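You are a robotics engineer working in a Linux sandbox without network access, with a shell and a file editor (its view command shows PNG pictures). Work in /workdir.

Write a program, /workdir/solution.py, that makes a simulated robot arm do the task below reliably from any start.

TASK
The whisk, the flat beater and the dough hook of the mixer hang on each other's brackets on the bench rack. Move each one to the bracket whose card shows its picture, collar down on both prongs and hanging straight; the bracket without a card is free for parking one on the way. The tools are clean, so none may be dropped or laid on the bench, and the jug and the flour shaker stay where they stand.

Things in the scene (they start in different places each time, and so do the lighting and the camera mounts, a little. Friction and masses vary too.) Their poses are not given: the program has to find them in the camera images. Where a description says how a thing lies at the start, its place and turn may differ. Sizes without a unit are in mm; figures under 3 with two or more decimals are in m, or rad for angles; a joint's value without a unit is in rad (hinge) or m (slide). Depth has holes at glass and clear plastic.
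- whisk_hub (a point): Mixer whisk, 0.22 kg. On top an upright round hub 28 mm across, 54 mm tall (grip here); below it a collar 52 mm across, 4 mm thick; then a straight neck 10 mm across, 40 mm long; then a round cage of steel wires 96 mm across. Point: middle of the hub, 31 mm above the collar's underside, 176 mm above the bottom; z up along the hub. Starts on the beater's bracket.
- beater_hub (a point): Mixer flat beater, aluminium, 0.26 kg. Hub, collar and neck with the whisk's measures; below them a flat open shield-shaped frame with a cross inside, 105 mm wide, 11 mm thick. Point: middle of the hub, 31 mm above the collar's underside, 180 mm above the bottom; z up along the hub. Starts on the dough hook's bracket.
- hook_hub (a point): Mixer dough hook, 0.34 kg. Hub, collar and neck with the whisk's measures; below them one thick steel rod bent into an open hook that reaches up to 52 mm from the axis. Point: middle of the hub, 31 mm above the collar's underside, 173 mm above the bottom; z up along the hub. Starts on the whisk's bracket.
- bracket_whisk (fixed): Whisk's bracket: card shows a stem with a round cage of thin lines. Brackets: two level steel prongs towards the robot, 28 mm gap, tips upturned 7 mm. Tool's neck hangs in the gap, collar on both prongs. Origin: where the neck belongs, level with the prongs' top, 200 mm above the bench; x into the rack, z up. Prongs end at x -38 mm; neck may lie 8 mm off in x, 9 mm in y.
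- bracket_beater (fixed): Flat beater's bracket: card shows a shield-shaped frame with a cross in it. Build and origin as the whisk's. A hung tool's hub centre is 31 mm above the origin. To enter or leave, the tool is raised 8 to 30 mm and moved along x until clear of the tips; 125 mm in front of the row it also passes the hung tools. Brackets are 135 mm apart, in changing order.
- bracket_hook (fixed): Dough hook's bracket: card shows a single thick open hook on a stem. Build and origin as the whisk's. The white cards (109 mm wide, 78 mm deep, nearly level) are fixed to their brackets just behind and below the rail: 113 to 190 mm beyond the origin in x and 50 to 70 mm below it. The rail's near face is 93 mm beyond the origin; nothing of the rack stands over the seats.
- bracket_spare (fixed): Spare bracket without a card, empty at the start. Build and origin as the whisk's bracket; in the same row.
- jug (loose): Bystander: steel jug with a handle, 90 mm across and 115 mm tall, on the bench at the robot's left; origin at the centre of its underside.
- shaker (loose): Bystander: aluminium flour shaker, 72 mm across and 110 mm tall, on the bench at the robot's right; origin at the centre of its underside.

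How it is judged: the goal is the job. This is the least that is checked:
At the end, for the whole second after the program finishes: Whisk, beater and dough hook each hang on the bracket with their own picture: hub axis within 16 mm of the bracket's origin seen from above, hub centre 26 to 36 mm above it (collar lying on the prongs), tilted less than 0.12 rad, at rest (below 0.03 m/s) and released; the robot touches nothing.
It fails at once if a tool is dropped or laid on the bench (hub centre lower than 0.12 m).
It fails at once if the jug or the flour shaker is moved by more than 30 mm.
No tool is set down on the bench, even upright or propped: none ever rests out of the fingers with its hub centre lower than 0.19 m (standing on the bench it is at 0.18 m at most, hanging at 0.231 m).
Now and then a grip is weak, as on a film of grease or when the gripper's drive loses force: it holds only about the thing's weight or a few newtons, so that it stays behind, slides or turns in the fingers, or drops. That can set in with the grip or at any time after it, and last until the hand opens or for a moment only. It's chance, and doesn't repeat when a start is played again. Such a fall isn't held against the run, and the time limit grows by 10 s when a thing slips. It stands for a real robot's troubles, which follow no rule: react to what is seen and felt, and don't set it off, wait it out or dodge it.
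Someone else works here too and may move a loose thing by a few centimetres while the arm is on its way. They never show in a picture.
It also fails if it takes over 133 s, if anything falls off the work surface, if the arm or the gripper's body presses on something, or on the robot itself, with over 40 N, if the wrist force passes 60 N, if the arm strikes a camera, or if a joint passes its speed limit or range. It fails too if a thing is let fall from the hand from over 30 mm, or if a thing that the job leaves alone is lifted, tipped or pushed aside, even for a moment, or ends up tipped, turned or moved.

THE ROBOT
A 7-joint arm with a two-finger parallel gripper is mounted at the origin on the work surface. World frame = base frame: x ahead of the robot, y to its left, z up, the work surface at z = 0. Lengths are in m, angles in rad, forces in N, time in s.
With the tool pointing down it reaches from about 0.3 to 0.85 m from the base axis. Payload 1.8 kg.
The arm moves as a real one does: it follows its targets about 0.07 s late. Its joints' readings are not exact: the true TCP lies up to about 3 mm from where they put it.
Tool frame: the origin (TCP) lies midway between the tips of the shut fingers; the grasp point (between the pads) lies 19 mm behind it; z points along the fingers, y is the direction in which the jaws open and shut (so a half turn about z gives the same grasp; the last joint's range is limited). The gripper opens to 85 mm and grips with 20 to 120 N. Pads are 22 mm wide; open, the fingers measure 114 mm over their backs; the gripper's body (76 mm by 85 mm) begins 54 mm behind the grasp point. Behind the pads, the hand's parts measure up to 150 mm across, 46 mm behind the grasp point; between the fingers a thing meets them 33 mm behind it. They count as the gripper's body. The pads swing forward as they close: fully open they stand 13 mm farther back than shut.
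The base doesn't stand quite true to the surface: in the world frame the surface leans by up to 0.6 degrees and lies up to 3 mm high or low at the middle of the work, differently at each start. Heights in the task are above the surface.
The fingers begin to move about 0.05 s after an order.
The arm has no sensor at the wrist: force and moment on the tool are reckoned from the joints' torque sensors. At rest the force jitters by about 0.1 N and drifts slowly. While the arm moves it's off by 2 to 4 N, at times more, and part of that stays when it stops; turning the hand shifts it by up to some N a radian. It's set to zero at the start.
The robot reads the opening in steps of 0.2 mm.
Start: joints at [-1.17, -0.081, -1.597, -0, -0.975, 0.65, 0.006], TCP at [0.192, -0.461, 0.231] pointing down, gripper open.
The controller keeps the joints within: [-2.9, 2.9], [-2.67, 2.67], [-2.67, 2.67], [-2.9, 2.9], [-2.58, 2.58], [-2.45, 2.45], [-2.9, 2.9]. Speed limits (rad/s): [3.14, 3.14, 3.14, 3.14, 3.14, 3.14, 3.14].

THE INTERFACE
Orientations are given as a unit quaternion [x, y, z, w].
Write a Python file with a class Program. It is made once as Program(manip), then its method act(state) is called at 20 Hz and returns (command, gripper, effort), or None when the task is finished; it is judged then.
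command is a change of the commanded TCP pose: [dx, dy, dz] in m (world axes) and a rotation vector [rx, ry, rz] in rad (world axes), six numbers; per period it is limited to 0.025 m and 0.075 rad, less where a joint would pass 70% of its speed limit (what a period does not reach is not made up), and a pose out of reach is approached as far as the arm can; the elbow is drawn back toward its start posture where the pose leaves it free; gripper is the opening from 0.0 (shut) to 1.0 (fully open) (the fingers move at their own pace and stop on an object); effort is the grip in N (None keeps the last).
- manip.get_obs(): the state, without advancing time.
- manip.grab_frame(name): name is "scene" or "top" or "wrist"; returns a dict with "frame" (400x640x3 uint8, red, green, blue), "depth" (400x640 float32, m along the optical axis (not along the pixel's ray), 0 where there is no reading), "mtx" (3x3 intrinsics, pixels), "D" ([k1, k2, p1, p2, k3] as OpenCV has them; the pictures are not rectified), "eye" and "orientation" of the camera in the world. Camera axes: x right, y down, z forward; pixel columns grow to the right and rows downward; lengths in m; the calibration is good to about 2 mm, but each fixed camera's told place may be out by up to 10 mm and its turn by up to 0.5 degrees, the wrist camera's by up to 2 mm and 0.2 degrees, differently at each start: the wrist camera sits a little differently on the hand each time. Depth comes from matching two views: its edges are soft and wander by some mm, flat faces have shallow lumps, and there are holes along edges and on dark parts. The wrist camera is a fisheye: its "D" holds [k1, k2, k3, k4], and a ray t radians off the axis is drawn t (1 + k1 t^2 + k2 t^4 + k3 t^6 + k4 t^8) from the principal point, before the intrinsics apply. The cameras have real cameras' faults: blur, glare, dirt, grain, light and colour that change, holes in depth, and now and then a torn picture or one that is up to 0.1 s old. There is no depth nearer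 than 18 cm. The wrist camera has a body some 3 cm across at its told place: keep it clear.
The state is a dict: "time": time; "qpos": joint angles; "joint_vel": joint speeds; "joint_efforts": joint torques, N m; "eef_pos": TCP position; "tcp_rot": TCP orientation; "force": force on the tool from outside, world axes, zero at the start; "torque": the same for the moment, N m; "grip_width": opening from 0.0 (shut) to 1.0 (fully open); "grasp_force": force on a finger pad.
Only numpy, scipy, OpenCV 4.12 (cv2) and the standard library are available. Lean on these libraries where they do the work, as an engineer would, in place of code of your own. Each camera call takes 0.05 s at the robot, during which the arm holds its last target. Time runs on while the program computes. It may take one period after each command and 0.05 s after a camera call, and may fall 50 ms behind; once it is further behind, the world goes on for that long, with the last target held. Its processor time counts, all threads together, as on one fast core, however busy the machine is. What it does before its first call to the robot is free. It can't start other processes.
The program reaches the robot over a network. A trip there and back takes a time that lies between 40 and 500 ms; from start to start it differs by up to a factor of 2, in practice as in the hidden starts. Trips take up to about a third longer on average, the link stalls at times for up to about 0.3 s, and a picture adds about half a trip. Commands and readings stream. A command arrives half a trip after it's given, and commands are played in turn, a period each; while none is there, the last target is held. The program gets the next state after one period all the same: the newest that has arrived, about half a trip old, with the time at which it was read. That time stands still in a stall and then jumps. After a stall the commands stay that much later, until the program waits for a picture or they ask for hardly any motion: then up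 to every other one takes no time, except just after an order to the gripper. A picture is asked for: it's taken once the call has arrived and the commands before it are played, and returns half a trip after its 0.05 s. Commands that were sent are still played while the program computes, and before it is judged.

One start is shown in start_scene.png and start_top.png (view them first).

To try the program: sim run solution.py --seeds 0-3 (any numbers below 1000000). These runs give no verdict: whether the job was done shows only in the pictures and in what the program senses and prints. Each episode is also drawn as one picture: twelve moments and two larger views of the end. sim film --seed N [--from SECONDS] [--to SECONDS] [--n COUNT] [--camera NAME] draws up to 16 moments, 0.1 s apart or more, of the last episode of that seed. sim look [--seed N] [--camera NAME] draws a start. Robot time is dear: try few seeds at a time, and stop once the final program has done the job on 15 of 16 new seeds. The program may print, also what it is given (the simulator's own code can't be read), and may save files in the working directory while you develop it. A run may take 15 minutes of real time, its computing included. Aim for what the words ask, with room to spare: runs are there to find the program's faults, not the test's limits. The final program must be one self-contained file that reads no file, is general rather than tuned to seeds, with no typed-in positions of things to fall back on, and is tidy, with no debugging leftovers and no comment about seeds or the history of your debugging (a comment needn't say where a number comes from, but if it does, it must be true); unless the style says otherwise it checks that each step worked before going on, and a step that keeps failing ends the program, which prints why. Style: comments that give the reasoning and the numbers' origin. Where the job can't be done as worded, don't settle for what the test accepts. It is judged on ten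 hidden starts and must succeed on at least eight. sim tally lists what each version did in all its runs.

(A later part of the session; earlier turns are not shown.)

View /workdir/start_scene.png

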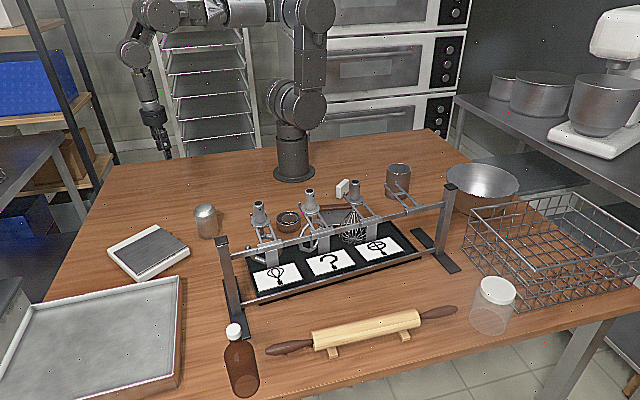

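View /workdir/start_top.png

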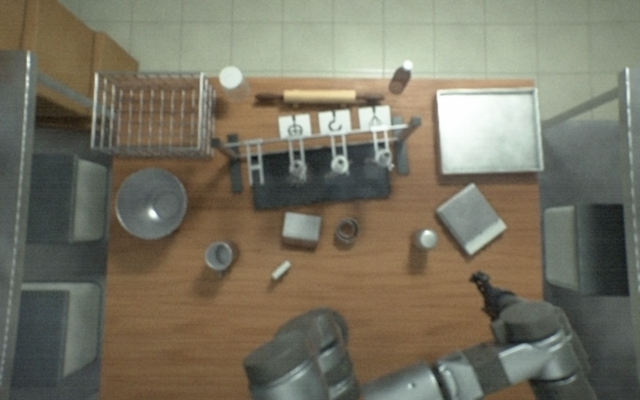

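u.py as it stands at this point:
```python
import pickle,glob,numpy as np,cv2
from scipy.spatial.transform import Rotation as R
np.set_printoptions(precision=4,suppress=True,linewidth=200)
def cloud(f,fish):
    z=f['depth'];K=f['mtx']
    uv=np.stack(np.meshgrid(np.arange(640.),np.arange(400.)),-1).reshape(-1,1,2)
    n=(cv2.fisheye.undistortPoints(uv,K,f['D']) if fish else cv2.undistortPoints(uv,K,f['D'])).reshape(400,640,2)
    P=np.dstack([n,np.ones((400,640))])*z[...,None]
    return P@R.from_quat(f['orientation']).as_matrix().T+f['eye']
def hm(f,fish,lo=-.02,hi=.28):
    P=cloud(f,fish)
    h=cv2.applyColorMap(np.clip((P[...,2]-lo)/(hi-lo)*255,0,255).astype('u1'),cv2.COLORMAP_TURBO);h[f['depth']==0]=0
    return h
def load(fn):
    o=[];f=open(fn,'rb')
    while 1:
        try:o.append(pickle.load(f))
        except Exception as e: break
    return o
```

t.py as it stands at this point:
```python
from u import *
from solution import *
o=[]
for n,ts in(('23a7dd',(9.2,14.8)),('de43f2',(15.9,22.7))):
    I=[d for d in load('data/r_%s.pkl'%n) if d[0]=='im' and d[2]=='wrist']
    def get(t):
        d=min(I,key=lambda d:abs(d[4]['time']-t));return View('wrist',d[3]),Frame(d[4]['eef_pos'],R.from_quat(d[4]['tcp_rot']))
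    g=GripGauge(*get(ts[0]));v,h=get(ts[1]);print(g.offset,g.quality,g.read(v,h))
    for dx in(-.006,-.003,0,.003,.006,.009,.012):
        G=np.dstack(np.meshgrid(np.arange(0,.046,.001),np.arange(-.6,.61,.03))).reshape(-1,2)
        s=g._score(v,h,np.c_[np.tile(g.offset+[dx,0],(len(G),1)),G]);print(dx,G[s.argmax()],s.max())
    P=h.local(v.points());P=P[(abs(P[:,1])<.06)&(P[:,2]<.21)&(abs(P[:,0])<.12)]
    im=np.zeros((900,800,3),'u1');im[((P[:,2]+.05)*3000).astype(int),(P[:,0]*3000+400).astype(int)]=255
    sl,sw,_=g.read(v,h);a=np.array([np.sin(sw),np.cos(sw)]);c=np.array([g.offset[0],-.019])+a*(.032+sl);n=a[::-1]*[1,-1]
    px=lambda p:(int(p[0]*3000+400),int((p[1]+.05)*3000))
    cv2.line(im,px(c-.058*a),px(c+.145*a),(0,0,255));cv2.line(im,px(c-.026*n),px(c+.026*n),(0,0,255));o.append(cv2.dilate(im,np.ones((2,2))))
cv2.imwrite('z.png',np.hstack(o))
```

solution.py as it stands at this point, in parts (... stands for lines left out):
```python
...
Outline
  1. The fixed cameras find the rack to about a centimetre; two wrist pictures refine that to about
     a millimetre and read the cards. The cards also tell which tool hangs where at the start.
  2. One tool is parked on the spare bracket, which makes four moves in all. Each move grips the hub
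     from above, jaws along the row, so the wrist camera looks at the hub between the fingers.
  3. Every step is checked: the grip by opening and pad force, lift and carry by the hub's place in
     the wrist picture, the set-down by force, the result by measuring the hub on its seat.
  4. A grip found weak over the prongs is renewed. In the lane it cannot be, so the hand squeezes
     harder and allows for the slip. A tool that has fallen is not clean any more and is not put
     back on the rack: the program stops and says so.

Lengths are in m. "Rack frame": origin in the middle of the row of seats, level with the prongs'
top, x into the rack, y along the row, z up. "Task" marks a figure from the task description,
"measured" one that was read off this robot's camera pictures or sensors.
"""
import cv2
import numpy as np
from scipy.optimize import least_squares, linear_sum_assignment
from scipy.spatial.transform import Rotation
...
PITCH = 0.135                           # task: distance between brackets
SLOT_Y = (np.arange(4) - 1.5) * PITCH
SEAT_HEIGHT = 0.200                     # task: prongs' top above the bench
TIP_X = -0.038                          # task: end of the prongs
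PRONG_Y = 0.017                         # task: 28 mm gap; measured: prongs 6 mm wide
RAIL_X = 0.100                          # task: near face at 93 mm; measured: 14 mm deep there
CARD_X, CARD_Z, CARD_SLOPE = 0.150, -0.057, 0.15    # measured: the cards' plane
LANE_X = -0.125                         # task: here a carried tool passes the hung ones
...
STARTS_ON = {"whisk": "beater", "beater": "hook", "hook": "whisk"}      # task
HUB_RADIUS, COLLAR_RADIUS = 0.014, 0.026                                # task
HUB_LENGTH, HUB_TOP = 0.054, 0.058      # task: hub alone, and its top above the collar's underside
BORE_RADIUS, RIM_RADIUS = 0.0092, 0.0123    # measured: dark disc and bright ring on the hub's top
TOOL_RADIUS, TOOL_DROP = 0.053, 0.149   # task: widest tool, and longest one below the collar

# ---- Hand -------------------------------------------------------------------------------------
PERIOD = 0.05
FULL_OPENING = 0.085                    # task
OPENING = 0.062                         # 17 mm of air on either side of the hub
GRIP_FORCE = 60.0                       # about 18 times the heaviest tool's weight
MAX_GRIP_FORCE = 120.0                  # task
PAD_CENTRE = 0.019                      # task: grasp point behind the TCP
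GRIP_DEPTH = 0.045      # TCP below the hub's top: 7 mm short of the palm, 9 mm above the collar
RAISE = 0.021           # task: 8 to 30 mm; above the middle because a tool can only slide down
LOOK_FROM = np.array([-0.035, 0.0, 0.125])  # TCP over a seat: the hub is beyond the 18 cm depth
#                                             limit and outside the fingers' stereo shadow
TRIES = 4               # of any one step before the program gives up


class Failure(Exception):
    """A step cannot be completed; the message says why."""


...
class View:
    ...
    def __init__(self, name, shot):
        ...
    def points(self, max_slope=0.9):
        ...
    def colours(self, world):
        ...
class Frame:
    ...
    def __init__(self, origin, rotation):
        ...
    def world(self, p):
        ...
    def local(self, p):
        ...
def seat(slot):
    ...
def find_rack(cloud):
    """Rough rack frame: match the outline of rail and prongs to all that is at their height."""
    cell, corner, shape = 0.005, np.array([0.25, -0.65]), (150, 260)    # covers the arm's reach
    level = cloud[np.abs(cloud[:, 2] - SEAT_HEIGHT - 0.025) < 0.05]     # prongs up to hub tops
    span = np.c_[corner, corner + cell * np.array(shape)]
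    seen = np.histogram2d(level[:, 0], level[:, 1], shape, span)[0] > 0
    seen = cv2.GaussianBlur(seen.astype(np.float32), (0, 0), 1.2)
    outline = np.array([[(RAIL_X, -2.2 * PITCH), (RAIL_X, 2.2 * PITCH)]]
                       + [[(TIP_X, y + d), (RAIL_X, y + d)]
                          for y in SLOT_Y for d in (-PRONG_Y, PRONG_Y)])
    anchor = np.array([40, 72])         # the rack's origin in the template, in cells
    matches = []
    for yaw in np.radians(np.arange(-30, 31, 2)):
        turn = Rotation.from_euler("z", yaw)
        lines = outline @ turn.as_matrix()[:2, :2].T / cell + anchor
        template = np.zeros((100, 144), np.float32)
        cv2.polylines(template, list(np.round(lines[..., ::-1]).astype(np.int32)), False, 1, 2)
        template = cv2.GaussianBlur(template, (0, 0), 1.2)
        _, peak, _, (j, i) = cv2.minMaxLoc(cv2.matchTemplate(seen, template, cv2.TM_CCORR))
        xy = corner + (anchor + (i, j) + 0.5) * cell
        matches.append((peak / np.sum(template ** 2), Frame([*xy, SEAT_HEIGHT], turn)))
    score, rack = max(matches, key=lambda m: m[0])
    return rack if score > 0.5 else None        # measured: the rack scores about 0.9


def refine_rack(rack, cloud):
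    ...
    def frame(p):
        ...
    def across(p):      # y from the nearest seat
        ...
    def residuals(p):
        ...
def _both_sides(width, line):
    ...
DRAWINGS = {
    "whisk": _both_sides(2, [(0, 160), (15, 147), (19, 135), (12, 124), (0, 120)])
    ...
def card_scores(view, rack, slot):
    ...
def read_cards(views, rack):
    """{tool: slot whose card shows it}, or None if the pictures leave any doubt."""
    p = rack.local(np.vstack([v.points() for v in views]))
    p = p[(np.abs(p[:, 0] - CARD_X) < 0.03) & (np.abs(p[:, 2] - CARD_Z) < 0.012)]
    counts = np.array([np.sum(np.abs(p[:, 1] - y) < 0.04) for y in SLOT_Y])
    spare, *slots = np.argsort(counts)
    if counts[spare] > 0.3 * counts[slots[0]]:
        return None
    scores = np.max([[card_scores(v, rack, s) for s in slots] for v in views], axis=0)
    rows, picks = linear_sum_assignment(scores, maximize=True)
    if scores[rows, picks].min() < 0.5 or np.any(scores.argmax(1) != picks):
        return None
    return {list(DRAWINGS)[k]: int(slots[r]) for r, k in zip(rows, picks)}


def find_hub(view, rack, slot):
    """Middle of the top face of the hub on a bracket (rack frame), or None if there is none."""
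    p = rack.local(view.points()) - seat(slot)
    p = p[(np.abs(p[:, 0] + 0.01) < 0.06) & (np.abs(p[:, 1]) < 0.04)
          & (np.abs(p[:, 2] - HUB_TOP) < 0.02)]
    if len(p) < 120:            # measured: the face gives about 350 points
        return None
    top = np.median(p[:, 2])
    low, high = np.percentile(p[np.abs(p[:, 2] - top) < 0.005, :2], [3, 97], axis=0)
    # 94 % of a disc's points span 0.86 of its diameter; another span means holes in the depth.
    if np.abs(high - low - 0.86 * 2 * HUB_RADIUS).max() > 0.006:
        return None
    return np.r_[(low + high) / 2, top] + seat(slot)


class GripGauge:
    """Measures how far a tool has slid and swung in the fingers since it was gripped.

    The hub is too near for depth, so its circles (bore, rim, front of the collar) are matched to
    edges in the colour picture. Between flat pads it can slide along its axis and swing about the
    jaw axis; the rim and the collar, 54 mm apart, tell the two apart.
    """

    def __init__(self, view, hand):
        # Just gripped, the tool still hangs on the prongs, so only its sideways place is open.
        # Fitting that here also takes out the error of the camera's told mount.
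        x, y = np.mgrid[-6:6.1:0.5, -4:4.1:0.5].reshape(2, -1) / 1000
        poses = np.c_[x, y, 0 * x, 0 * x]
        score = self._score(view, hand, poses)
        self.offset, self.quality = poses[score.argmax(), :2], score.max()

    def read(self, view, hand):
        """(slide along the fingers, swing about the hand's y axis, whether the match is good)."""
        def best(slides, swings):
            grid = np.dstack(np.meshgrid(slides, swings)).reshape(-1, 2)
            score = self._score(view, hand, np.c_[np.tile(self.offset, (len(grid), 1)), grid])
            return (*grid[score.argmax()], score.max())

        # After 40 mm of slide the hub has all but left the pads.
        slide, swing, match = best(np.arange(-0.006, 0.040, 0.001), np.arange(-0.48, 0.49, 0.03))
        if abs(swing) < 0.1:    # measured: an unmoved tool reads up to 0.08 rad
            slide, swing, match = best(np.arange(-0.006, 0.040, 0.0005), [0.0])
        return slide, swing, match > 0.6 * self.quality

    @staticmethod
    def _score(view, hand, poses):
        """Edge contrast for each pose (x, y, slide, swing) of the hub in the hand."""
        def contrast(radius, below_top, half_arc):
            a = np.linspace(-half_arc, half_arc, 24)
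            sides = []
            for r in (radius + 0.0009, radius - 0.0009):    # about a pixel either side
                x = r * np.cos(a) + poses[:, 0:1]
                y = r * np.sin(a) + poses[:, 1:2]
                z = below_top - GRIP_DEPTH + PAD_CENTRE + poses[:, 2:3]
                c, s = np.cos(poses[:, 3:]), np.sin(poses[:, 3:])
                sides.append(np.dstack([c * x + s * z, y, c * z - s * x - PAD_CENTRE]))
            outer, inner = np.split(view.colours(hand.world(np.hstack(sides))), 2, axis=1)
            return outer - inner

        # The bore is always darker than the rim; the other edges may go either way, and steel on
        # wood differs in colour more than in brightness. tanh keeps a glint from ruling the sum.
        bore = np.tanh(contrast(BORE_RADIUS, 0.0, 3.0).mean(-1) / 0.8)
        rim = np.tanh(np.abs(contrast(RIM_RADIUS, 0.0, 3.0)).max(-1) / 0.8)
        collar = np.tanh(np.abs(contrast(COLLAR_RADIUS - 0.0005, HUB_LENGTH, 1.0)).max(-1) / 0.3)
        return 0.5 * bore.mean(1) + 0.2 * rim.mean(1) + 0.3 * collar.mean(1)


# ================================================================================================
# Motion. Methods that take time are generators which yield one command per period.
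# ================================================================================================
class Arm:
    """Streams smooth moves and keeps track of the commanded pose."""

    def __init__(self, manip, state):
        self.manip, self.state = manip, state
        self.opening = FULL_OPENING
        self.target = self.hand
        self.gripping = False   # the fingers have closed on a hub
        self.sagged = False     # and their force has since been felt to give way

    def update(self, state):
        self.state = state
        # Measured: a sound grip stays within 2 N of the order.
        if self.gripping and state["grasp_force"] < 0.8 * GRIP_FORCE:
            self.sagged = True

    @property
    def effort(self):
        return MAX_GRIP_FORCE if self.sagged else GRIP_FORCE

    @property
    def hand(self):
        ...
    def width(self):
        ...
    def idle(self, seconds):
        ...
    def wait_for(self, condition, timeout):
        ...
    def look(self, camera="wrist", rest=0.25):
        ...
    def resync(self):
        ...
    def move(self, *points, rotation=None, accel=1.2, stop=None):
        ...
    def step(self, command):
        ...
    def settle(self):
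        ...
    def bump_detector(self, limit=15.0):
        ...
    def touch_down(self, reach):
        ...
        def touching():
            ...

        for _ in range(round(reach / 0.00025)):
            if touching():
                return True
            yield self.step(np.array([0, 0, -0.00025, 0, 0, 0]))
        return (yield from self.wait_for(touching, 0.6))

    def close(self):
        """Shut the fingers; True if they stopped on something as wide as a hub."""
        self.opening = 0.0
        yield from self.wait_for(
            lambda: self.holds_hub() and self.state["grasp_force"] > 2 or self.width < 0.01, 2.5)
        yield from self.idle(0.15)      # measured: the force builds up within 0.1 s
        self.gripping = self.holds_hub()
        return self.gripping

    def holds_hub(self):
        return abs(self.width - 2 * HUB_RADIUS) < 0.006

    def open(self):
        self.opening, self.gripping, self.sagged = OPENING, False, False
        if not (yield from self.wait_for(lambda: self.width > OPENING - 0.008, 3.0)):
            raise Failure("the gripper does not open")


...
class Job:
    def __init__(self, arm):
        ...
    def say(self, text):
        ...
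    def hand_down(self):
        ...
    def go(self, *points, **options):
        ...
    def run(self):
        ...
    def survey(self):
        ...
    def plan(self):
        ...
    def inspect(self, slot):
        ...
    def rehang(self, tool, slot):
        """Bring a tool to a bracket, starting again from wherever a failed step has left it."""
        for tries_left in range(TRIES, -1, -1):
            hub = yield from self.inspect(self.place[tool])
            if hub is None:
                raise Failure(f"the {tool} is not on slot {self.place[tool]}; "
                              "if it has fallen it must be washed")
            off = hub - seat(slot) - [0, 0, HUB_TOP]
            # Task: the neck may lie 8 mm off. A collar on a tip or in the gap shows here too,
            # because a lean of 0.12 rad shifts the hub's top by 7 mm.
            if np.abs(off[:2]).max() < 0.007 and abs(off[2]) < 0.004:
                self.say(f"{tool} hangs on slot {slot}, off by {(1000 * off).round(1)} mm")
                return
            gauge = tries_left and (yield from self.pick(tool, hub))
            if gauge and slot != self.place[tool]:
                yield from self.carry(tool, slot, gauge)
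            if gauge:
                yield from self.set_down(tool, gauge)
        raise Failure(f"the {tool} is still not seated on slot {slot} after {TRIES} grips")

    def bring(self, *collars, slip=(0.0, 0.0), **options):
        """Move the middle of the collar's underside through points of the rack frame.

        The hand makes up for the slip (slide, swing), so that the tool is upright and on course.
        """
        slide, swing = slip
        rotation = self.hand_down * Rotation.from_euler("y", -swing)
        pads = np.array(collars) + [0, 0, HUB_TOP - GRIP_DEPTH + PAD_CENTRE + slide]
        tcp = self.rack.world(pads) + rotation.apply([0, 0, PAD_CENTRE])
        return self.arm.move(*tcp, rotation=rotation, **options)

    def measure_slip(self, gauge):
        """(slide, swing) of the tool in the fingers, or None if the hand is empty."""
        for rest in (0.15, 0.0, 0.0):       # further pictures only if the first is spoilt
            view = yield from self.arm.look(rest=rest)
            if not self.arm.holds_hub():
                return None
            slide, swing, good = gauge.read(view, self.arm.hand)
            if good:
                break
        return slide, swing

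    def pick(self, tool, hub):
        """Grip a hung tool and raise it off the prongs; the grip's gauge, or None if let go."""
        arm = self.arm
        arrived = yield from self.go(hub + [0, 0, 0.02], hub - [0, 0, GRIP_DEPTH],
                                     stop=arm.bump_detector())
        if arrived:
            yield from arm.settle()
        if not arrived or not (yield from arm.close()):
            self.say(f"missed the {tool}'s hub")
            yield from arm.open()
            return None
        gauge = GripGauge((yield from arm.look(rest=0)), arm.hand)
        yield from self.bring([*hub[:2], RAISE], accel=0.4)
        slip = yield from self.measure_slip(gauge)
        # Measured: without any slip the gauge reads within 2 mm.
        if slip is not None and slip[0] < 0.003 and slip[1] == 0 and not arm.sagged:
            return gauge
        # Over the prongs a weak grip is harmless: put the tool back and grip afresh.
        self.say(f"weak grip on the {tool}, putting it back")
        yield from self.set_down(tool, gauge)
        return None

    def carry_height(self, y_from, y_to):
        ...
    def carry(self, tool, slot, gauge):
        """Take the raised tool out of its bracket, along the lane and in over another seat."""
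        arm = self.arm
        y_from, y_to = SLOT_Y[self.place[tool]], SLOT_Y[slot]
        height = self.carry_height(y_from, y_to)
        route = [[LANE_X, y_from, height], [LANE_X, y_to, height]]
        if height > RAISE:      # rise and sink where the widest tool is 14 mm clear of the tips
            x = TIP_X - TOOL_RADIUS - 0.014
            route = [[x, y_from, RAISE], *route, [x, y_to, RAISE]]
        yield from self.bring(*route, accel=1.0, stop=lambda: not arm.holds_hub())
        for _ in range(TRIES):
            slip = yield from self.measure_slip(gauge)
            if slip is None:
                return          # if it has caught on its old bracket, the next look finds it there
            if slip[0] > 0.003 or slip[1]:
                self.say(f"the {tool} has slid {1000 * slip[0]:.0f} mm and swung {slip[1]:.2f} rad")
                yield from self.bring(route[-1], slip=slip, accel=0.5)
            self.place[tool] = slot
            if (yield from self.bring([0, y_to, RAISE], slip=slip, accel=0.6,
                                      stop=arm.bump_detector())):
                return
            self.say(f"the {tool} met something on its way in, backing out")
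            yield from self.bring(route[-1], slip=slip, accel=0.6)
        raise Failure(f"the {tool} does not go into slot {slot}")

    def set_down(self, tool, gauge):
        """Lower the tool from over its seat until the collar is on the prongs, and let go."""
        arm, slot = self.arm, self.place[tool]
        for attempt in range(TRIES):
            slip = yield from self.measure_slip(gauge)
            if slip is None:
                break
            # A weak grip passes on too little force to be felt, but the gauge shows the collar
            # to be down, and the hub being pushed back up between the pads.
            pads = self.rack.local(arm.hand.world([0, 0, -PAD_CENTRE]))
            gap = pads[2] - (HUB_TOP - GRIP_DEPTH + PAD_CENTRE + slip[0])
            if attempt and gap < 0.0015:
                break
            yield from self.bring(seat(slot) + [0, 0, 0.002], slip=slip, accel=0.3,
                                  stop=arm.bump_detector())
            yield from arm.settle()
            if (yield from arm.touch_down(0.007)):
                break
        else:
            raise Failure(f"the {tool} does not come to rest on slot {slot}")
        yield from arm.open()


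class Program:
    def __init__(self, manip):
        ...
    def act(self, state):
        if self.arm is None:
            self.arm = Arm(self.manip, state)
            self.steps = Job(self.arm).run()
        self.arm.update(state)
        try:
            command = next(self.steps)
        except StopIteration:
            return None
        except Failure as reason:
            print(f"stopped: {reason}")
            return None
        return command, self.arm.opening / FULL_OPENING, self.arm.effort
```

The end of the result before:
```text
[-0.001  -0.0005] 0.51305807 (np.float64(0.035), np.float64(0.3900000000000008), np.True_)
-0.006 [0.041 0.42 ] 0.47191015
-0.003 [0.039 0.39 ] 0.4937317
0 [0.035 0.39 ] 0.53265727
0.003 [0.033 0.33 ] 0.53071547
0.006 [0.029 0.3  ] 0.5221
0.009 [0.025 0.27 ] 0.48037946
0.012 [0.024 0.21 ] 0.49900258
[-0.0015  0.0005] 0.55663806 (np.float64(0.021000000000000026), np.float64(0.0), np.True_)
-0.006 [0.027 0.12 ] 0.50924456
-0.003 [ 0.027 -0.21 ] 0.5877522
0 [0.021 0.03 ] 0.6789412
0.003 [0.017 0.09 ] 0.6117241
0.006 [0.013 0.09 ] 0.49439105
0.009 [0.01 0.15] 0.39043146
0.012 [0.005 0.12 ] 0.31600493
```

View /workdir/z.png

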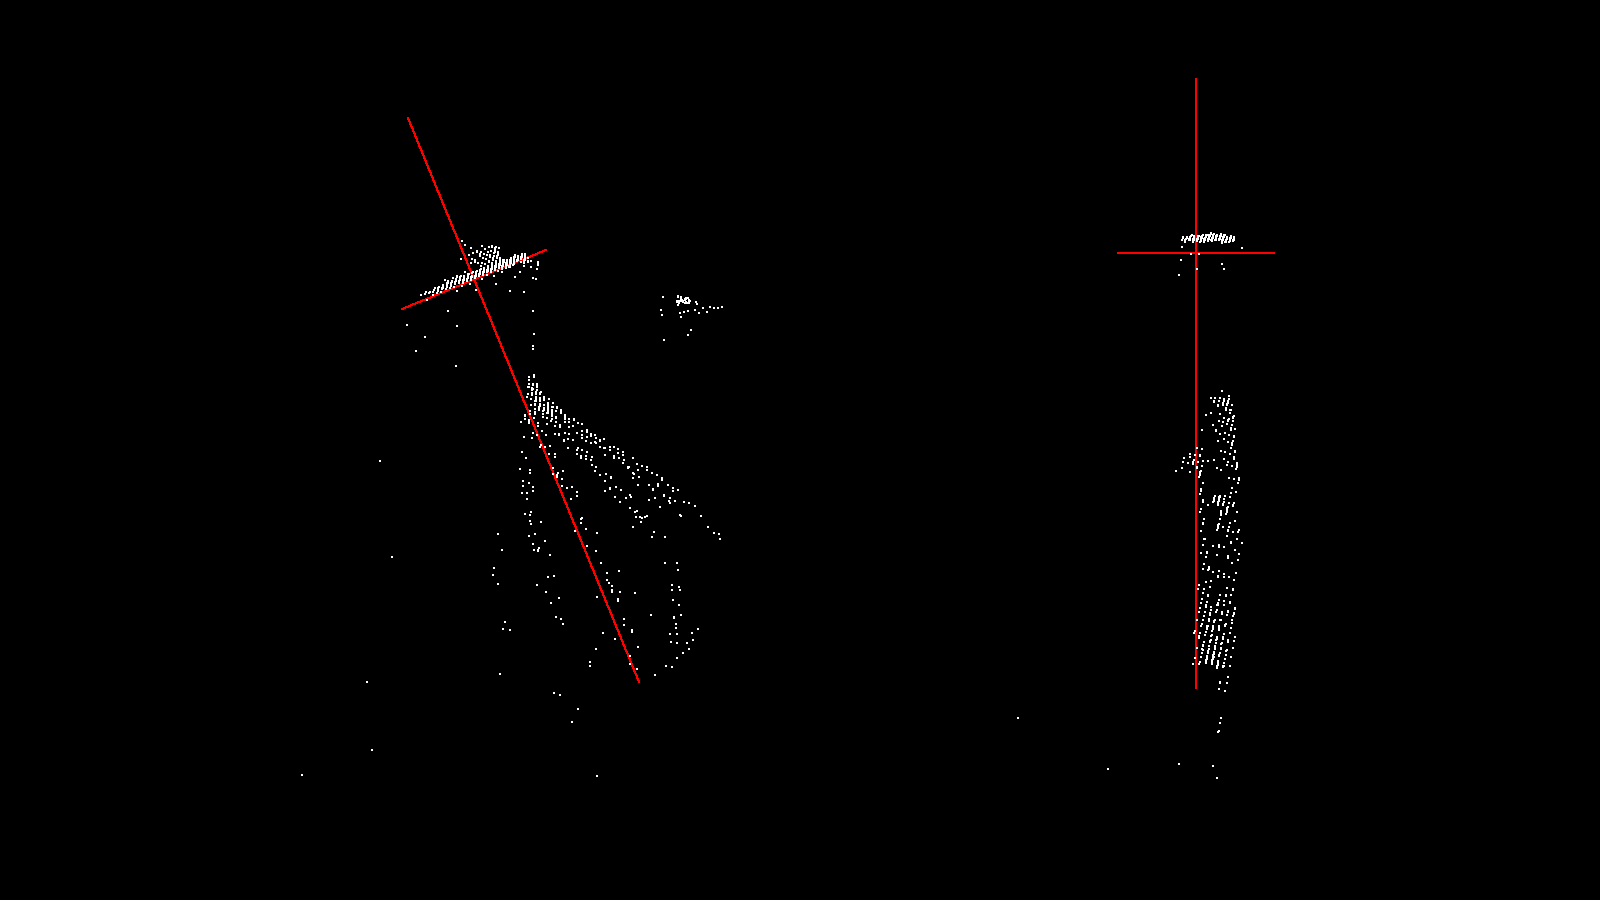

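```bash
cd /workdir; python3 - <<'E'
s=open('solution.py').read()
def rep(a,b,n=1):
    global s
    assert s.count(a)==n,a
    s=s.replace(a,b)
rep('''In the lane it cannot be, so the hand squeezes
     harder and allows for the slip. A tool that has fallen is not clean any more and is not put
     back on the rack: the program stops and says so.''','''In the lane it cannot be, so the hand makes
     up for the slip instead. A tool that has fallen is not clean any more and is not put back on
     the rack: the program stops and says so.''')
rep("MAX_GRIP_FORCE = 120.0                  # task\n","")
rep('''
    @property
    def effort(self):
        return MAX_GRIP_FORCE if self.sagged else GRIP_FORCE
''','')
rep("self.arm.effort","GRIP_FORCE")
rep('''LOOK_FROM = np.array([-0.035, 0.0, 0.125])  # TCP over a seat: the hub is beyond the 18 cm depth
#                                             limit and outside the fingers' stereo shadow
''','''# With the TCP here over a seat, the hub is past the 18 cm depth limit and clear of the fingers.
LOOK_FROM = np.array([-0.035, 0.0, 0.125])
''')
rep('''GRIP_DEPTH = 0.045      # TCP below the hub's top: 7 mm short of the palm, 9 mm above the collar
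''','''GRIP_DEPTH = 0.045      # TCP below the hub's top: 7 mm short of the palm, 9 mm above the collar
PADS_OVER_COLLAR = HUB_TOP - GRIP_DEPTH + PAD_CENTRE
''')
rep("HUB_TOP - GRIP_DEPTH + PAD_CENTRE + sl","PADS_OVER_COLLAR + sl",2)
rep("np.array([0.25, -0.65]), (150, 260)    # covers the arm's reach","np.array([0.1, -0.7]), (200, 280)      # the bench within reach")
rep('''        # After 40 mm of slide the hub has all but left the pads.
        slide, swing, match = best(np.arange(-0.006, 0.040, 0.001), np.arange(-0.48, 0.49, 0.03))
''','''        # The hub can go from touching the palm to leaving the fingertips.
        slides = np.arange(-0.007, GRIP_DEPTH, 0.001)
        slide, swing, match = best(slides, np.arange(-0.54, 0.55, 0.03))
''')
rep("best(np.arange(-0.006, 0.040, 0.0005), [0.0])","best(slides, [0.0])")
a=s.index("    def close(self):");b=s.index("    def open(self):")
s=s[:a]+'''    def close(self):
        """Shut the fingers; True if they stopped on something as wide as a hub."""
        self.opening = 0.0
        yield from self.wait_for(lambda: self.empty() or self.state["grasp_force"] > 10, 2.5)
        yield from self.idle(0.15)      # measured: the force builds up within 0.1 s
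        self.gripping = abs(self.width - 2 * HUB_RADIUS) < 0.005
        return self.gripping

    def empty(self):
        """Measured: a hub pinched by its very rim reads only 20 mm, and must not be let go."""
        return self.width < 0.008

'''+s[b:]
rep("if not self.arm.holds_hub():","if self.arm.empty():")
rep('''            gauge = tries_left and (yield from self.pick(tool, hub))
            if gauge and slot != self.place[tool]:
                yield from self.carry(tool, slot, gauge)
            if gauge:
                yield from self.set_down(tool, gauge)
''','''            if not tries_left:
                break
            gauge = yield from self.pick(tool, hub)
            if gauge is None:
                continue
            if slot != self.place[tool]:
                yield from self.carry(tool, slot, gauge)
            yield from self.set_down(tool, gauge)
''')
rep('''        """Take the raised tool out of its bracket, along the lane and in over another seat."""
        arm = self.arm
''','''        """Take the raised tool out of its bracket, along the lane and in over another seat.

        Afterwards `place` names the bracket that the tool is over, or was last at if it is lost.
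        """
        arm = self.arm

        def give_up():      # turning back is safe only while the neck is well behind the tips
            return arm.empty() or (arm.sagged and self.rack.local(arm.target.origin)[0] > -0.02)

''')
rep('''        yield from self.bring(*route, accel=1.0, stop=lambda: not arm.holds_hub())
''','''        if not (yield from self.bring(*route, accel=1.0, stop=give_up)):
            self.say(f"the grip on the {tool} gave way")
            return
''')
rep('''                return          # if it has caught on its old bracket, the next look finds it there
''','''                return
''')
rep('''            yield from self.bring(seat(slot) + [0, 0, 0.002], slip=slip, accel=0.3,
                                  stop=arm.bump_detector())
            yield from arm.settle()
''','''            # At most 25 mm/s, so that the prongs are felt in time if the tool has slid again.
            if not (yield from self.bring(seat(slot) + [0, 0, 0.002], slip=slip, accel=0.05,
                                          stop=arm.bump_detector(8.0))):
                yield from arm.move(arm.hand.origin + [0, 0, 0.003])
                continue
            yield from arm.settle()
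''')
rep("# At most 25 mm/s,","# About 25 mm/s,")
rep('''        if not arrived or not (yield from arm.close()):
            self.say(f"missed the {tool}'s hub")
''','''        if not arrived or not (yield from arm.close()):
            self.say(f"missed the {tool}'s hub")
''')
open('solution.py','w').write(s)
E
cat > t.py <<'E'
from u import *
import solution
from solution import *
src=open('solution.py').read().replace("    return rack if score > 0.5","    print('score',score);return rack if score > 0.5").replace("    if len(p) < 120:","    print(len(p),end=' ')\n    if len(p) < 120:").replace("    if scores[rows, picks].min()","    print(scores[rows,picks],np.sort(scores,1)[:,1])\n    if scores[rows, picks].min()")
exec(src)
for fn in glob.glob('data/r_*'):
    I=[d for d in load(fn) if d[0]=='im'];V=[View(d[2],d[3]) for d in I[:5]]
    r=find_rack(np.vstack([v.points() for v in V[:2]]));r=refine_rack(r,np.vstack([v.points() for v in V[2:4]]));read_cards(V[2:4],r)
    find_hub(V[4],r,int(np.argmin(abs(SLOT_Y-r.local(V[4].eye)[1]))));print()
E
python3 t.py
cat solution.py > inj.py; cat >> inj.py <<'E'
_carry=Job.carry
CASES=['turnback',(.034,.36),'bump','late']
def carry(self,tool,slot,gauge):
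    case=CASES.pop(0) if CASES else None;arm=self.arm
    self.say(f'inject {case}')
    if case=='turnback':
        g=_carry(self,tool,slot,gauge)
        for i,c in enumerate(g):
            if i==4: arm.sagged=True
            yield c
        return
    if isinstance(case,tuple):
        c=self.rack.local(arm.target.origin)[:2]
        yield from self.bring([*c,0],accel=.3);yield from arm.settle();yield from arm.open()
        yield from self.bring([*c,0],slip=case);yield from arm.settle();yield from arm.close()
        yield from self.bring([*c,RAISE],slip=case,accel=.4)
        yield from self.bring([LANE_X,c[1],RAISE],slip=case)
    if case=='bump':
        b=arm.bump_detector
        def fake(limit=15):
            arm.bump_detector=b
            return lambda:self.rack.local(arm.hand.origin)[0]>-.1
        arm.bump_detector=fake
    yield from _carry(self,tool,slot,gauge)
    if case=='late':   # the gauge under-reads the slide by 12 mm once
        r=gauge.read
        def fake(v,h):
            gauge.read=r;a=r(v,h);return (a[0]-.012,*a[1:])
        gauge.read=fake
Job.carry=carry
E
sim run inj.py --seeds 17
```

```text
score 0.9225495
[0.9087 0.8025 0.8461] [0.6009 0.4902 0.54  ]
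361 
score 0.9028187
[0.9067 0.8735 0.8049] [0.588  0.5386 0.5459]
366 
score 0.9070478
[0.8956 0.8748 0.8123] [0.5973 0.5425 0.4926]
360 
score 0.80915534
[0.8984 0.7871 0.9161] [0.5625 0.4536 0.5563]
346 
score 0.91850024
[0.7992 0.9002 0.864 ] [0.5834 0.5852 0.5462]
345 
score 0.9737478
[0.7976 0.8637 0.9093] [0.4793 0.538  0.5892]
375 
score 0.9032045
[0.7989 0.9185 0.8796] [0.4926 0.5936 0.5477]
354 
score 0.91100776
[0.8812 0.7857 0.9166] [0.5532 0.4724 0.598 ]
334 
score 0.89641327
[0.9083 0.7986 0.8735] [0.6001 0.513  0.5909]
364 
score 0.82423496
[0.9099 0.7629 0.8531] [0.6076 0.4772 0.5629]
362 
score 0.98564357
[0.7662 0.9043 0.8692] [0.6064 0.5832 0.5544]
349 
score 0.9604041
[0.8275 0.9131 0.8573] [0.4874 0.5861 0.5641]
353 
score 0.97156143
[0.7789 0.9133 0.8676] [0.4948 0.5846 0.541 ]
362 
seed 17: ran (76.71 s, 0.42 s of it while the program computed)
  peaks (forces smoothed over 0.04 s; joint_speed as a share of its limit): {'wrist_N': 18.87, 'joint_speed': 0.4}
  printed:
       5.6 s  rack at [ 0.562 -0.049  0.203], cards on slots {'whisk': 0, 'hook': 3, 'beater': 2}
       9.9 s  inject turnback
      10.1 s  the grip on the whisk gave way
      18.2 s  inject (0.034, 0.36)
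      24.4 s  the whisk has slid 35 mm and swung 0.39 rad
      31.1 s  whisk hangs on slot 1, off by [-0.3  0.8  0.9] mm
      35.6 s  inject bump
      38.1 s  the beater met something on its way in, backing out
      44.5 s  beater hangs on slot 2, off by [-1.   1.3  0.8] mm
      49.0 s  inject late
      59.3 s  hook hangs on slot 3, off by [-0.9  0.9  1.1] mm
      63.8 s  inject None
      71.6 s  whisk hangs on slot 0, off by [-0.6  0.3  0.9] mm
      72.4 s  whisk hangs on slot 0, off by [-0.3  0.1  0.9] mm
      74.0 s  beater hangs on slot 2, off by [-0.7  1.5  1. ] mm
      75.4 s  hook hangs on slot 3, off by [-1.   0.   1.1] mm
      75.4 s  done: every tool hangs at its own card
seed 17 drawn, picture: /workdir/pics/film_20_17.png
1 run
```

```bash
cd /workdir; sed -n '1,60p;285,640p' solution.py; awk 'length>100' solution.py
```

```text
"""Re-hang the whisk, the flat beater and the dough hook on the brackets that show their pictures.

Outline
  1. The fixed cameras find the rack to about a centimetre; two wrist pictures refine that to about
     a millimetre and read the cards. The cards also tell which tool hangs where at the start.
  2. One tool is parked on the spare bracket, which makes four moves in all. Each move grips the hub
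     from above, jaws along the row, so the wrist camera looks at the hub between the fingers.
  3. Every step is checked: the grip by opening and pad force, lift and carry by the hub's place in
     the wrist picture, the set-down by force, the result by measuring the hub on its seat.
  4. A grip found weak over the prongs is renewed. In the lane it cannot be, so the hand makes
     up for the slip instead. A tool that has fallen is not clean any more and is not put back on
     the rack: the program stops and says so.

Lengths are in m. "Rack frame": origin in the middle of the row of seats, level with the prongs'
top, x into the rack, y along the row, z up. "Task" marks a figure from the task description,
"measured" one that was read off this robot's camera pictures or sensors.
"""
import cv2
import numpy as np
from scipy.optimize import least_squares, linear_sum_assignment
from scipy.spatial.transform import Rotation

# ---- Rack -------------------------------------------------------------------------------------
PITCH = 0.135                           # task: distance between brackets
SLOT_Y = (np.arange(4) - 1.5) * PITCH
SEAT_HEIGHT = 0.200                     # task: prongs' top above the bench
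TIP_X = -0.038                          # task: end of the prongs
PRONG_Y = 0.017                         # task: 28 mm gap; measured: prongs 6 mm wide
RAIL_X = 0.100                          # task: near face at 93 mm; measured: 14 mm deep there
CARD_X, CARD_Z, CARD_SLOPE = 0.150, -0.057, 0.15    # measured: the cards' plane
LANE_X = -0.125                         # task: here a carried tool passes the hung ones

# ---- Tools ------------------------------------------------------------------------------------
STARTS_ON = {"whisk": "beater", "beater": "hook", "hook": "whisk"}      # task
HUB_RADIUS, COLLAR_RADIUS = 0.014, 0.026                                # task
HUB_LENGTH, HUB_TOP = 0.054, 0.058      # task: hub alone, and its top above the collar's underside
BORE_RADIUS, RIM_RADIUS = 0.0092, 0.0123    # measured: dark disc and bright ring on the hub's top
TOOL_RADIUS, TOOL_DROP = 0.053, 0.149   # task: widest tool, and longest one below the collar

# ---- Hand -------------------------------------------------------------------------------------
PERIOD = 0.05
FULL_OPENING = 0.085                    # task
OPENING = 0.062                         # 17 mm of air on either side of the hub
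GRIP_FORCE = 60.0                       # about 18 times the heaviest tool's weight
PAD_CENTRE = 0.019                      # task: grasp point behind the TCP
GRIP_DEPTH = 0.045      # TCP below the hub's top: 7 mm short of the palm, 9 mm above the collar
PADS_OVER_COLLAR = HUB_TOP - GRIP_DEPTH + PAD_CENTRE
RAISE = 0.021           # task: 8 to 30 mm; above the middle because a tool can only slide down
# With the TCP here over a seat, the hub is past the 18 cm depth limit and clear of the fingers.
LOOK_FROM = np.array([-0.035, 0.0, 0.125])
TRIES = 4               # of any one step before the program gives up


class Failure(Exception):
    """A step cannot be completed; the message says why."""


# ================================================================================================
# Perception
# ================================================================================================
class Arm:
    """Streams smooth moves and keeps track of the commanded pose."""

    def __init__(self, manip, state):
        self.manip, self.state = manip, state
        self.opening = FULL_OPENING
        self.target = self.hand
        self.gripping = False   # the fingers have closed on a hub
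        self.sagged = False     # and their force has since been felt to give way

    def update(self, state):
        self.state = state
        # Measured: a sound grip stays within 2 N of the order.
        if self.gripping and state["grasp_force"] < 0.8 * GRIP_FORCE:
            self.sagged = True

    @property
    def hand(self):
        return Frame(self.state["eef_pos"], Rotation.from_quat(self.state["tcp_rot"]))

    @property
    def width(self):
        return self.state["grip_width"] * FULL_OPENING

    def idle(self, seconds):
        for _ in range(round(seconds / PERIOD)):
            yield np.zeros(6)

    def wait_for(self, condition, timeout):
        for _ in range(round(timeout / PERIOD)):
            if condition():
                return True
            yield np.zeros(6)
        return condition()

    def look(self, camera="wrist", rest=0.25):
        """A picture taken at rest: the arm lags 0.07 s and a picture may be 0.1 s old."""
        yield from self.idle(rest)
        view = View(camera, self.manip.grab_frame(camera))
        self.update(self.manip.get_obs())
        return view

    def resync(self):
        """At rest and touching nothing, the reading says where the commands have led."""
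        self.target = self.hand

    def move(self, *points, rotation=None, accel=1.2, stop=None):
        """Minimum-jerk legs through world points; the turn is made during the last leg.

        Each leg starts 0.2 s before the one before it ends, which rounds the corner by a few mm
        at most. The speeds (0.45 m/s, 1 rad/s) stay under the limits per period, so no part of a
        command is lost. Returns False if `stop` cut the move short.
        """
        legs = np.c_[np.diff([self.target.origin, *points], axis=0), np.zeros((len(points), 3))]
        if rotation is not None:
            legs[-1, 3:] = (rotation * self.target.rotation.inv()).as_rotvec()
        length, angle = np.linalg.norm(legs[:, :3], axis=1), np.linalg.norm(legs[:, 3:], axis=1)
        # A minimum-jerk leg peaks at 1.875 L/T in speed and 5.77 L/T^2 in acceleration.
        spans = np.max([1.875 * length / 0.45, np.sqrt(5.77 * length / accel), 1.875 * angle,
                        np.full(len(legs), 0.4)], axis=0)
        starts = np.r_[0, np.cumsum(spans[:-1] - 0.2)]
        clock = np.arange(0, starts[-1] + spans[-1] + PERIOD, PERIOD)
        u = np.clip((clock[:, None] - starts) / spans, 0, 1)
        for step in np.diff(u ** 3 * (10 - 15 * u + 6 * u ** 2) @ legs, axis=0):
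            if stop is not None and stop():
                return False
            yield self.step(step)
        return True

    def step(self, command):
        self.target = Frame(self.target.origin + command[:3],
                            Rotation.from_rotvec(command[3:]) * self.target.rotation)
        return command

    def settle(self):
        """Wait until the readings, which are up to a trip behind, show the move has ended."""
        yield from self.wait_for(
            lambda: np.linalg.norm(self.hand.origin - self.target.origin) < 0.002, 1.2)
        yield from self.idle(0.15)

    def bump_detector(self, limit=15.0):
        """A stop condition for moves; the force reading is off by 4 N or more in motion."""
        start = np.array(self.state["force"])
        return lambda: np.linalg.norm(self.state["force"] - start) > limit

    def touch_down(self, reach):
        """Creep down by at most `reach`; True if something was felt.

        Measured: contact gives 5 N per mm. At 5 mm/s a late reading costs 3 mm or 15 N at most.
        """
        start = self.state["force"][2]

        def touching():
            return self.state["force"][2] - start > 4.0

        for _ in range(round(reach / 0.00025)):
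            if touching():
                return True
            yield self.step(np.array([0, 0, -0.00025, 0, 0, 0]))
        return (yield from self.wait_for(touching, 0.6))

    def close(self):
        """Shut the fingers; True if they stopped on something as wide as a hub."""
        self.opening = 0.0
        yield from self.wait_for(lambda: self.empty() or self.state["grasp_force"] > 10, 2.5)
        yield from self.idle(0.15)      # measured: the force builds up within 0.1 s
        self.gripping = abs(self.width - 2 * HUB_RADIUS) < 0.005
        return self.gripping

    def empty(self):
        """Measured: a hub pinched by its very rim reads only 20 mm, and must not be let go."""
        return self.width < 0.008

    def open(self):
        self.opening, self.gripping, self.sagged = OPENING, False, False
        if not (yield from self.wait_for(lambda: self.width > OPENING - 0.008, 3.0)):
            raise Failure("the gripper does not open")


# ================================================================================================
# The job
# ================================================================================================
class Job:
    def __init__(self, arm):
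        self.arm = arm
        self.rack = None
        self.clutter = None     # rack-frame points of what stands on the bench
        self.home = {}          # tool -> slot with its card
        self.place = {}         # tool -> slot it hangs on

    def say(self, text):
        print(f"{self.arm.state['time']:6.1f} s  {text}")

    @property
    def hand_down(self):
        """Fingers down, jaws along the row, camera on the rack's side of the hand."""
        return self.rack.rotation * Rotation.from_euler("x", np.pi)

    def go(self, *points, **options):
        """Move the TCP through points of the rack frame."""
        return self.arm.move(*self.rack.world(points), **options)

    def run(self):
        yield from self.survey()
        for tool, slot in self.plan():
            yield from self.rehang(tool, slot)
        # Look at each tool once more, nearest first, in case a later move has disturbed it.
        for tool in sorted(self.home, key=lambda t: abs(self.home[t] - slot)):
            yield from self.rehang(tool, self.home[tool])
        self.say("done: every tool hangs at its own card")

    def survey(self):
        arm = self.arm
        for _ in range(TRIES):
            top = yield from arm.look("top", rest=0)
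            scene = yield from arm.look("scene", rest=0)
            self.rack = find_rack(np.vstack([top.points(), scene.points()]))
            if self.rack is not None:
                break
        else:
            raise Failure("the rack is not in the fixed cameras' pictures")

        arm.opening = OPENING
        height = SEAT_HEIGHT + 0.14             # 8 cm over the hubs, the tallest things about
        route = [np.r_[arm.target.origin[:2], height]]
        for attempt in range(TRIES):
            views = []
            # Each picture takes in two brackets, with the camera over the rail so that the rail
            # hides no card. A retry shifts the camera to get away from glare and lens dirt.
            for y in (-PITCH, PITCH):
                route.append(self.rack.world([0.03, y + 0.02 * attempt, 0.14]))
                yield from arm.move(*route, rotation=self.hand_down)
                views.append((yield from arm.look(rest=0.35)))
                arm.resync()
                route = []
            rack = refine_rack(self.rack, np.vstack([v.points() for v in views]))
            self.home = rack and read_cards(views, rack)
            if self.home:
                break
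        else:
            raise Failure("cannot measure the rack and read its cards")
        # The scene camera sees the lane through the rack, which leaves stray points in it.
        self.rack, self.clutter = rack, rack.local(top.points())
        self.place = {tool: self.home[card] for tool, card in STARTS_ON.items()}
        self.say(f"rack at {rack.origin.round(3)}, cards on slots {self.home}")

    def plan(self):
        """Park one tool, move the other two home in turn, then fetch the first."""
        spare, = set(range(4)) - set(self.home.values())
        first = min(self.home,
                    key=lambda t: abs(self.place[t] - spare) + abs(self.home[t] - spare)
                    - abs(self.place[t] - self.home[t]))       # the least detour
        second = STARTS_ON[first]       # its bracket is the one that has just come free
        third = STARTS_ON[second]
        return [(first, spare)] + [(t, self.home[t]) for t in (second, third, first)]

    def inspect(self, slot):
        """Look at a bracket from above with the hand empty; the hub's top, or None."""
        arm = self.arm
        here = self.rack.local(arm.target.origin)
        route = [np.r_[here[:2], LOOK_FROM[2]]] if here[2] < LOOK_FROM[2] - 0.02 else []
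        # Holes in the depth move with the camera, so each new try looks from another place.
        for shift in ([0, 0, 0], [-0.015, 0.015, 0], [-0.015, -0.015, 0.01], [0.01, 0, 0.02]):
            yield from self.go(*route, seat(slot) + LOOK_FROM + shift, rotation=self.hand_down)
            route = []
            hub = find_hub((yield from arm.look()), self.rack, slot)
            arm.resync()
            if hub is not None:
                return hub
        return None

    def rehang(self, tool, slot):
        """Bring a tool to a bracket, starting again from wherever a failed step has left it."""
        for tries_left in range(TRIES, -1, -1):
            hub = yield from self.inspect(self.place[tool])
            if hub is None:
                raise Failure(f"the {tool} is not on slot {self.place[tool]}; "
                              "if it has fallen it must be washed")
            off = hub - seat(slot) - [0, 0, HUB_TOP]
            # Task: the neck may lie 8 mm off. A collar on a tip or in the gap shows here too,
            # because a lean of 0.12 rad shifts the hub's top by 7 mm.
            if np.abs(off[:2]).max() < 0.007 and abs(off[2]) < 0.004:
                self.say(f"{tool} hangs on slot {slot}, off by {(1000 * off).round(1)} mm")
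                return
            if not tries_left:
                break
            gauge = yield from self.pick(tool, hub)
            if gauge is None:
                continue
            if slot != self.place[tool]:
                yield from self.carry(tool, slot, gauge)
            yield from self.set_down(tool, gauge)
        raise Failure(f"the {tool} is still not seated on slot {slot} after {TRIES} grips")

    def bring(self, *collars, slip=(0.0, 0.0), **options):
        """Move the middle of the collar's underside through points of the rack frame.

        The hand makes up for the slip (slide, swing), so that the tool is upright and on course.
        """
        slide, swing = slip
        rotation = self.hand_down * Rotation.from_euler("y", -swing)
        pads = np.array(collars) + [0, 0, PADS_OVER_COLLAR + slide]
        tcp = self.rack.world(pads) + rotation.apply([0, 0, PAD_CENTRE])
        return self.arm.move(*tcp, rotation=rotation, **options)

    def measure_slip(self, gauge):
        """(slide, swing) of the tool in the fingers, or None if the hand is empty."""
        for rest in (0.15, 0.0, 0.0):       # further pictures only if the first is spoilt
            view = yield from self.arm.look(rest=rest)
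            if self.arm.empty():
                return None
            slide, swing, good = gauge.read(view, self.arm.hand)
            if good:
                break
        return slide, swing

    def pick(self, tool, hub):
        """Grip a hung tool and raise it off the prongs; the grip's gauge, or None if let go."""
        arm = self.arm
        arrived = yield from self.go(hub + [0, 0, 0.02], hub - [0, 0, GRIP_DEPTH],
                                     stop=arm.bump_detector())
        if arrived:
            yield from arm.settle()
        if not arrived or not (yield from arm.close()):
            self.say(f"missed the {tool}'s hub")
            yield from arm.open()
            return None
        gauge = GripGauge((yield from arm.look(rest=0)), arm.hand)
        yield from self.bring([*hub[:2], RAISE], accel=0.4)
        slip = yield from self.measure_slip(gauge)
        # Measured: without any slip the gauge reads within 2 mm.
        if slip is not None and slip[0] < 0.003 and slip[1] == 0 and not arm.sagged:
            return gauge
        # Over the prongs a weak grip is harmless: put the tool back and grip afresh.
        self.say(f"weak grip on the {tool}, putting it back")
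        yield from self.set_down(tool, gauge)
        return None

    def carry_height(self, y_from, y_to):
        """Height of the collar over the prongs' level that clears all that is near the lane."""
        p = self.clutter
        margin = TOOL_RADIUS + 0.06     # task: loose things may be moved by a few cm meanwhile
        near = p[(p[:, 0] > LANE_X - margin) & (p[:, 0] < LANE_X + TOOL_RADIUS)
                 & (p[:, 1] > min(y_from, y_to) - margin) & (p[:, 1] < max(y_from, y_to) + margin)
                 & (p[:, 2] < -0.06)]   # the jug, the tallest bystander, ends at -85 mm
        tallest = np.sort(near[:, 2])[-5] if len(near) > 5 else -SEAT_HEIGHT    # skips strays
        return max(RAISE, tallest + TOOL_DROP + 0.02)

    def carry(self, tool, slot, gauge):
        """Take the raised tool out of its bracket, along the lane and in over another seat.

        Afterwards `place` names the bracket that the tool is over, or was last at if it is lost.
        """
        arm = self.arm

        def give_up():      # turning back is safe only while the neck is well behind the tips
            return arm.empty() or (arm.sagged and self.rack.local(arm.target.origin)[0] > -0.02)

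        y_from, y_to = SLOT_Y[self.place[tool]], SLOT_Y[slot]
        height = self.carry_height(y_from, y_to)
        route = [[LANE_X, y_from, height], [LANE_X, y_to, height]]
        if height > RAISE:      # rise and sink where the widest tool is 14 mm clear of the tips
            x = TIP_X - TOOL_RADIUS - 0.014
            route = [[x, y_from, RAISE], *route, [x, y_to, RAISE]]
        if not (yield from self.bring(*route, accel=1.0, stop=give_up)):
            self.say(f"the grip on the {tool} gave way")
            return
        for _ in range(TRIES):
            slip = yield from self.measure_slip(gauge)
            if slip is None:
                return
            if slip[0] > 0.003 or slip[1]:
                self.say(f"the {tool} has slid {1000 * slip[0]:.0f} mm and swung {slip[1]:.2f} rad")
                yield from self.bring(route[-1], slip=slip, accel=0.5)
            self.place[tool] = slot
            if (yield from self.bring([0, y_to, RAISE], slip=slip, accel=0.6,
                                      stop=arm.bump_detector())):
                return
            self.say(f"the {tool} met something on its way in, backing out")
            yield from self.bring(route[-1], slip=slip, accel=0.6)
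        raise Failure(f"the {tool} does not go into slot {slot}")

    def set_down(self, tool, gauge):
        """Lower the tool from over its seat until the collar is on the prongs, and let go."""
        arm, slot = self.arm, self.place[tool]
        for attempt in range(TRIES):
            slip = yield from self.measure_slip(gauge)
            if slip is None:
                break
            # A weak grip passes on too little force to be felt, but the gauge shows the collar
            # to be down, and the hub being pushed back up between the pads.
            pads = self.rack.local(arm.hand.world([0, 0, -PAD_CENTRE]))
            gap = pads[2] - (PADS_OVER_COLLAR + slip[0])
            if attempt and gap < 0.0015:
                break
            # About 25 mm/s, so that the prongs are felt in time if the tool has slid again.
            if not (yield from self.bring(seat(slot) + [0, 0, 0.002], slip=slip, accel=0.05,
                                          stop=arm.bump_detector(8.0))):
                yield from arm.move(arm.hand.origin + [0, 0, 0.003])
                continue
            yield from arm.settle()
            if (yield from arm.touch_down(0.007)):
                break
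        else:
            raise Failure(f"the {tool} does not come to rest on slot {slot}")
        yield from arm.open()


class Program:
    def __init__(self, manip):
        self.manip = manip
        self.arm = self.steps = None

    def act(self, state):
        if self.arm is None:
            self.arm = Arm(self.manip, state)
```

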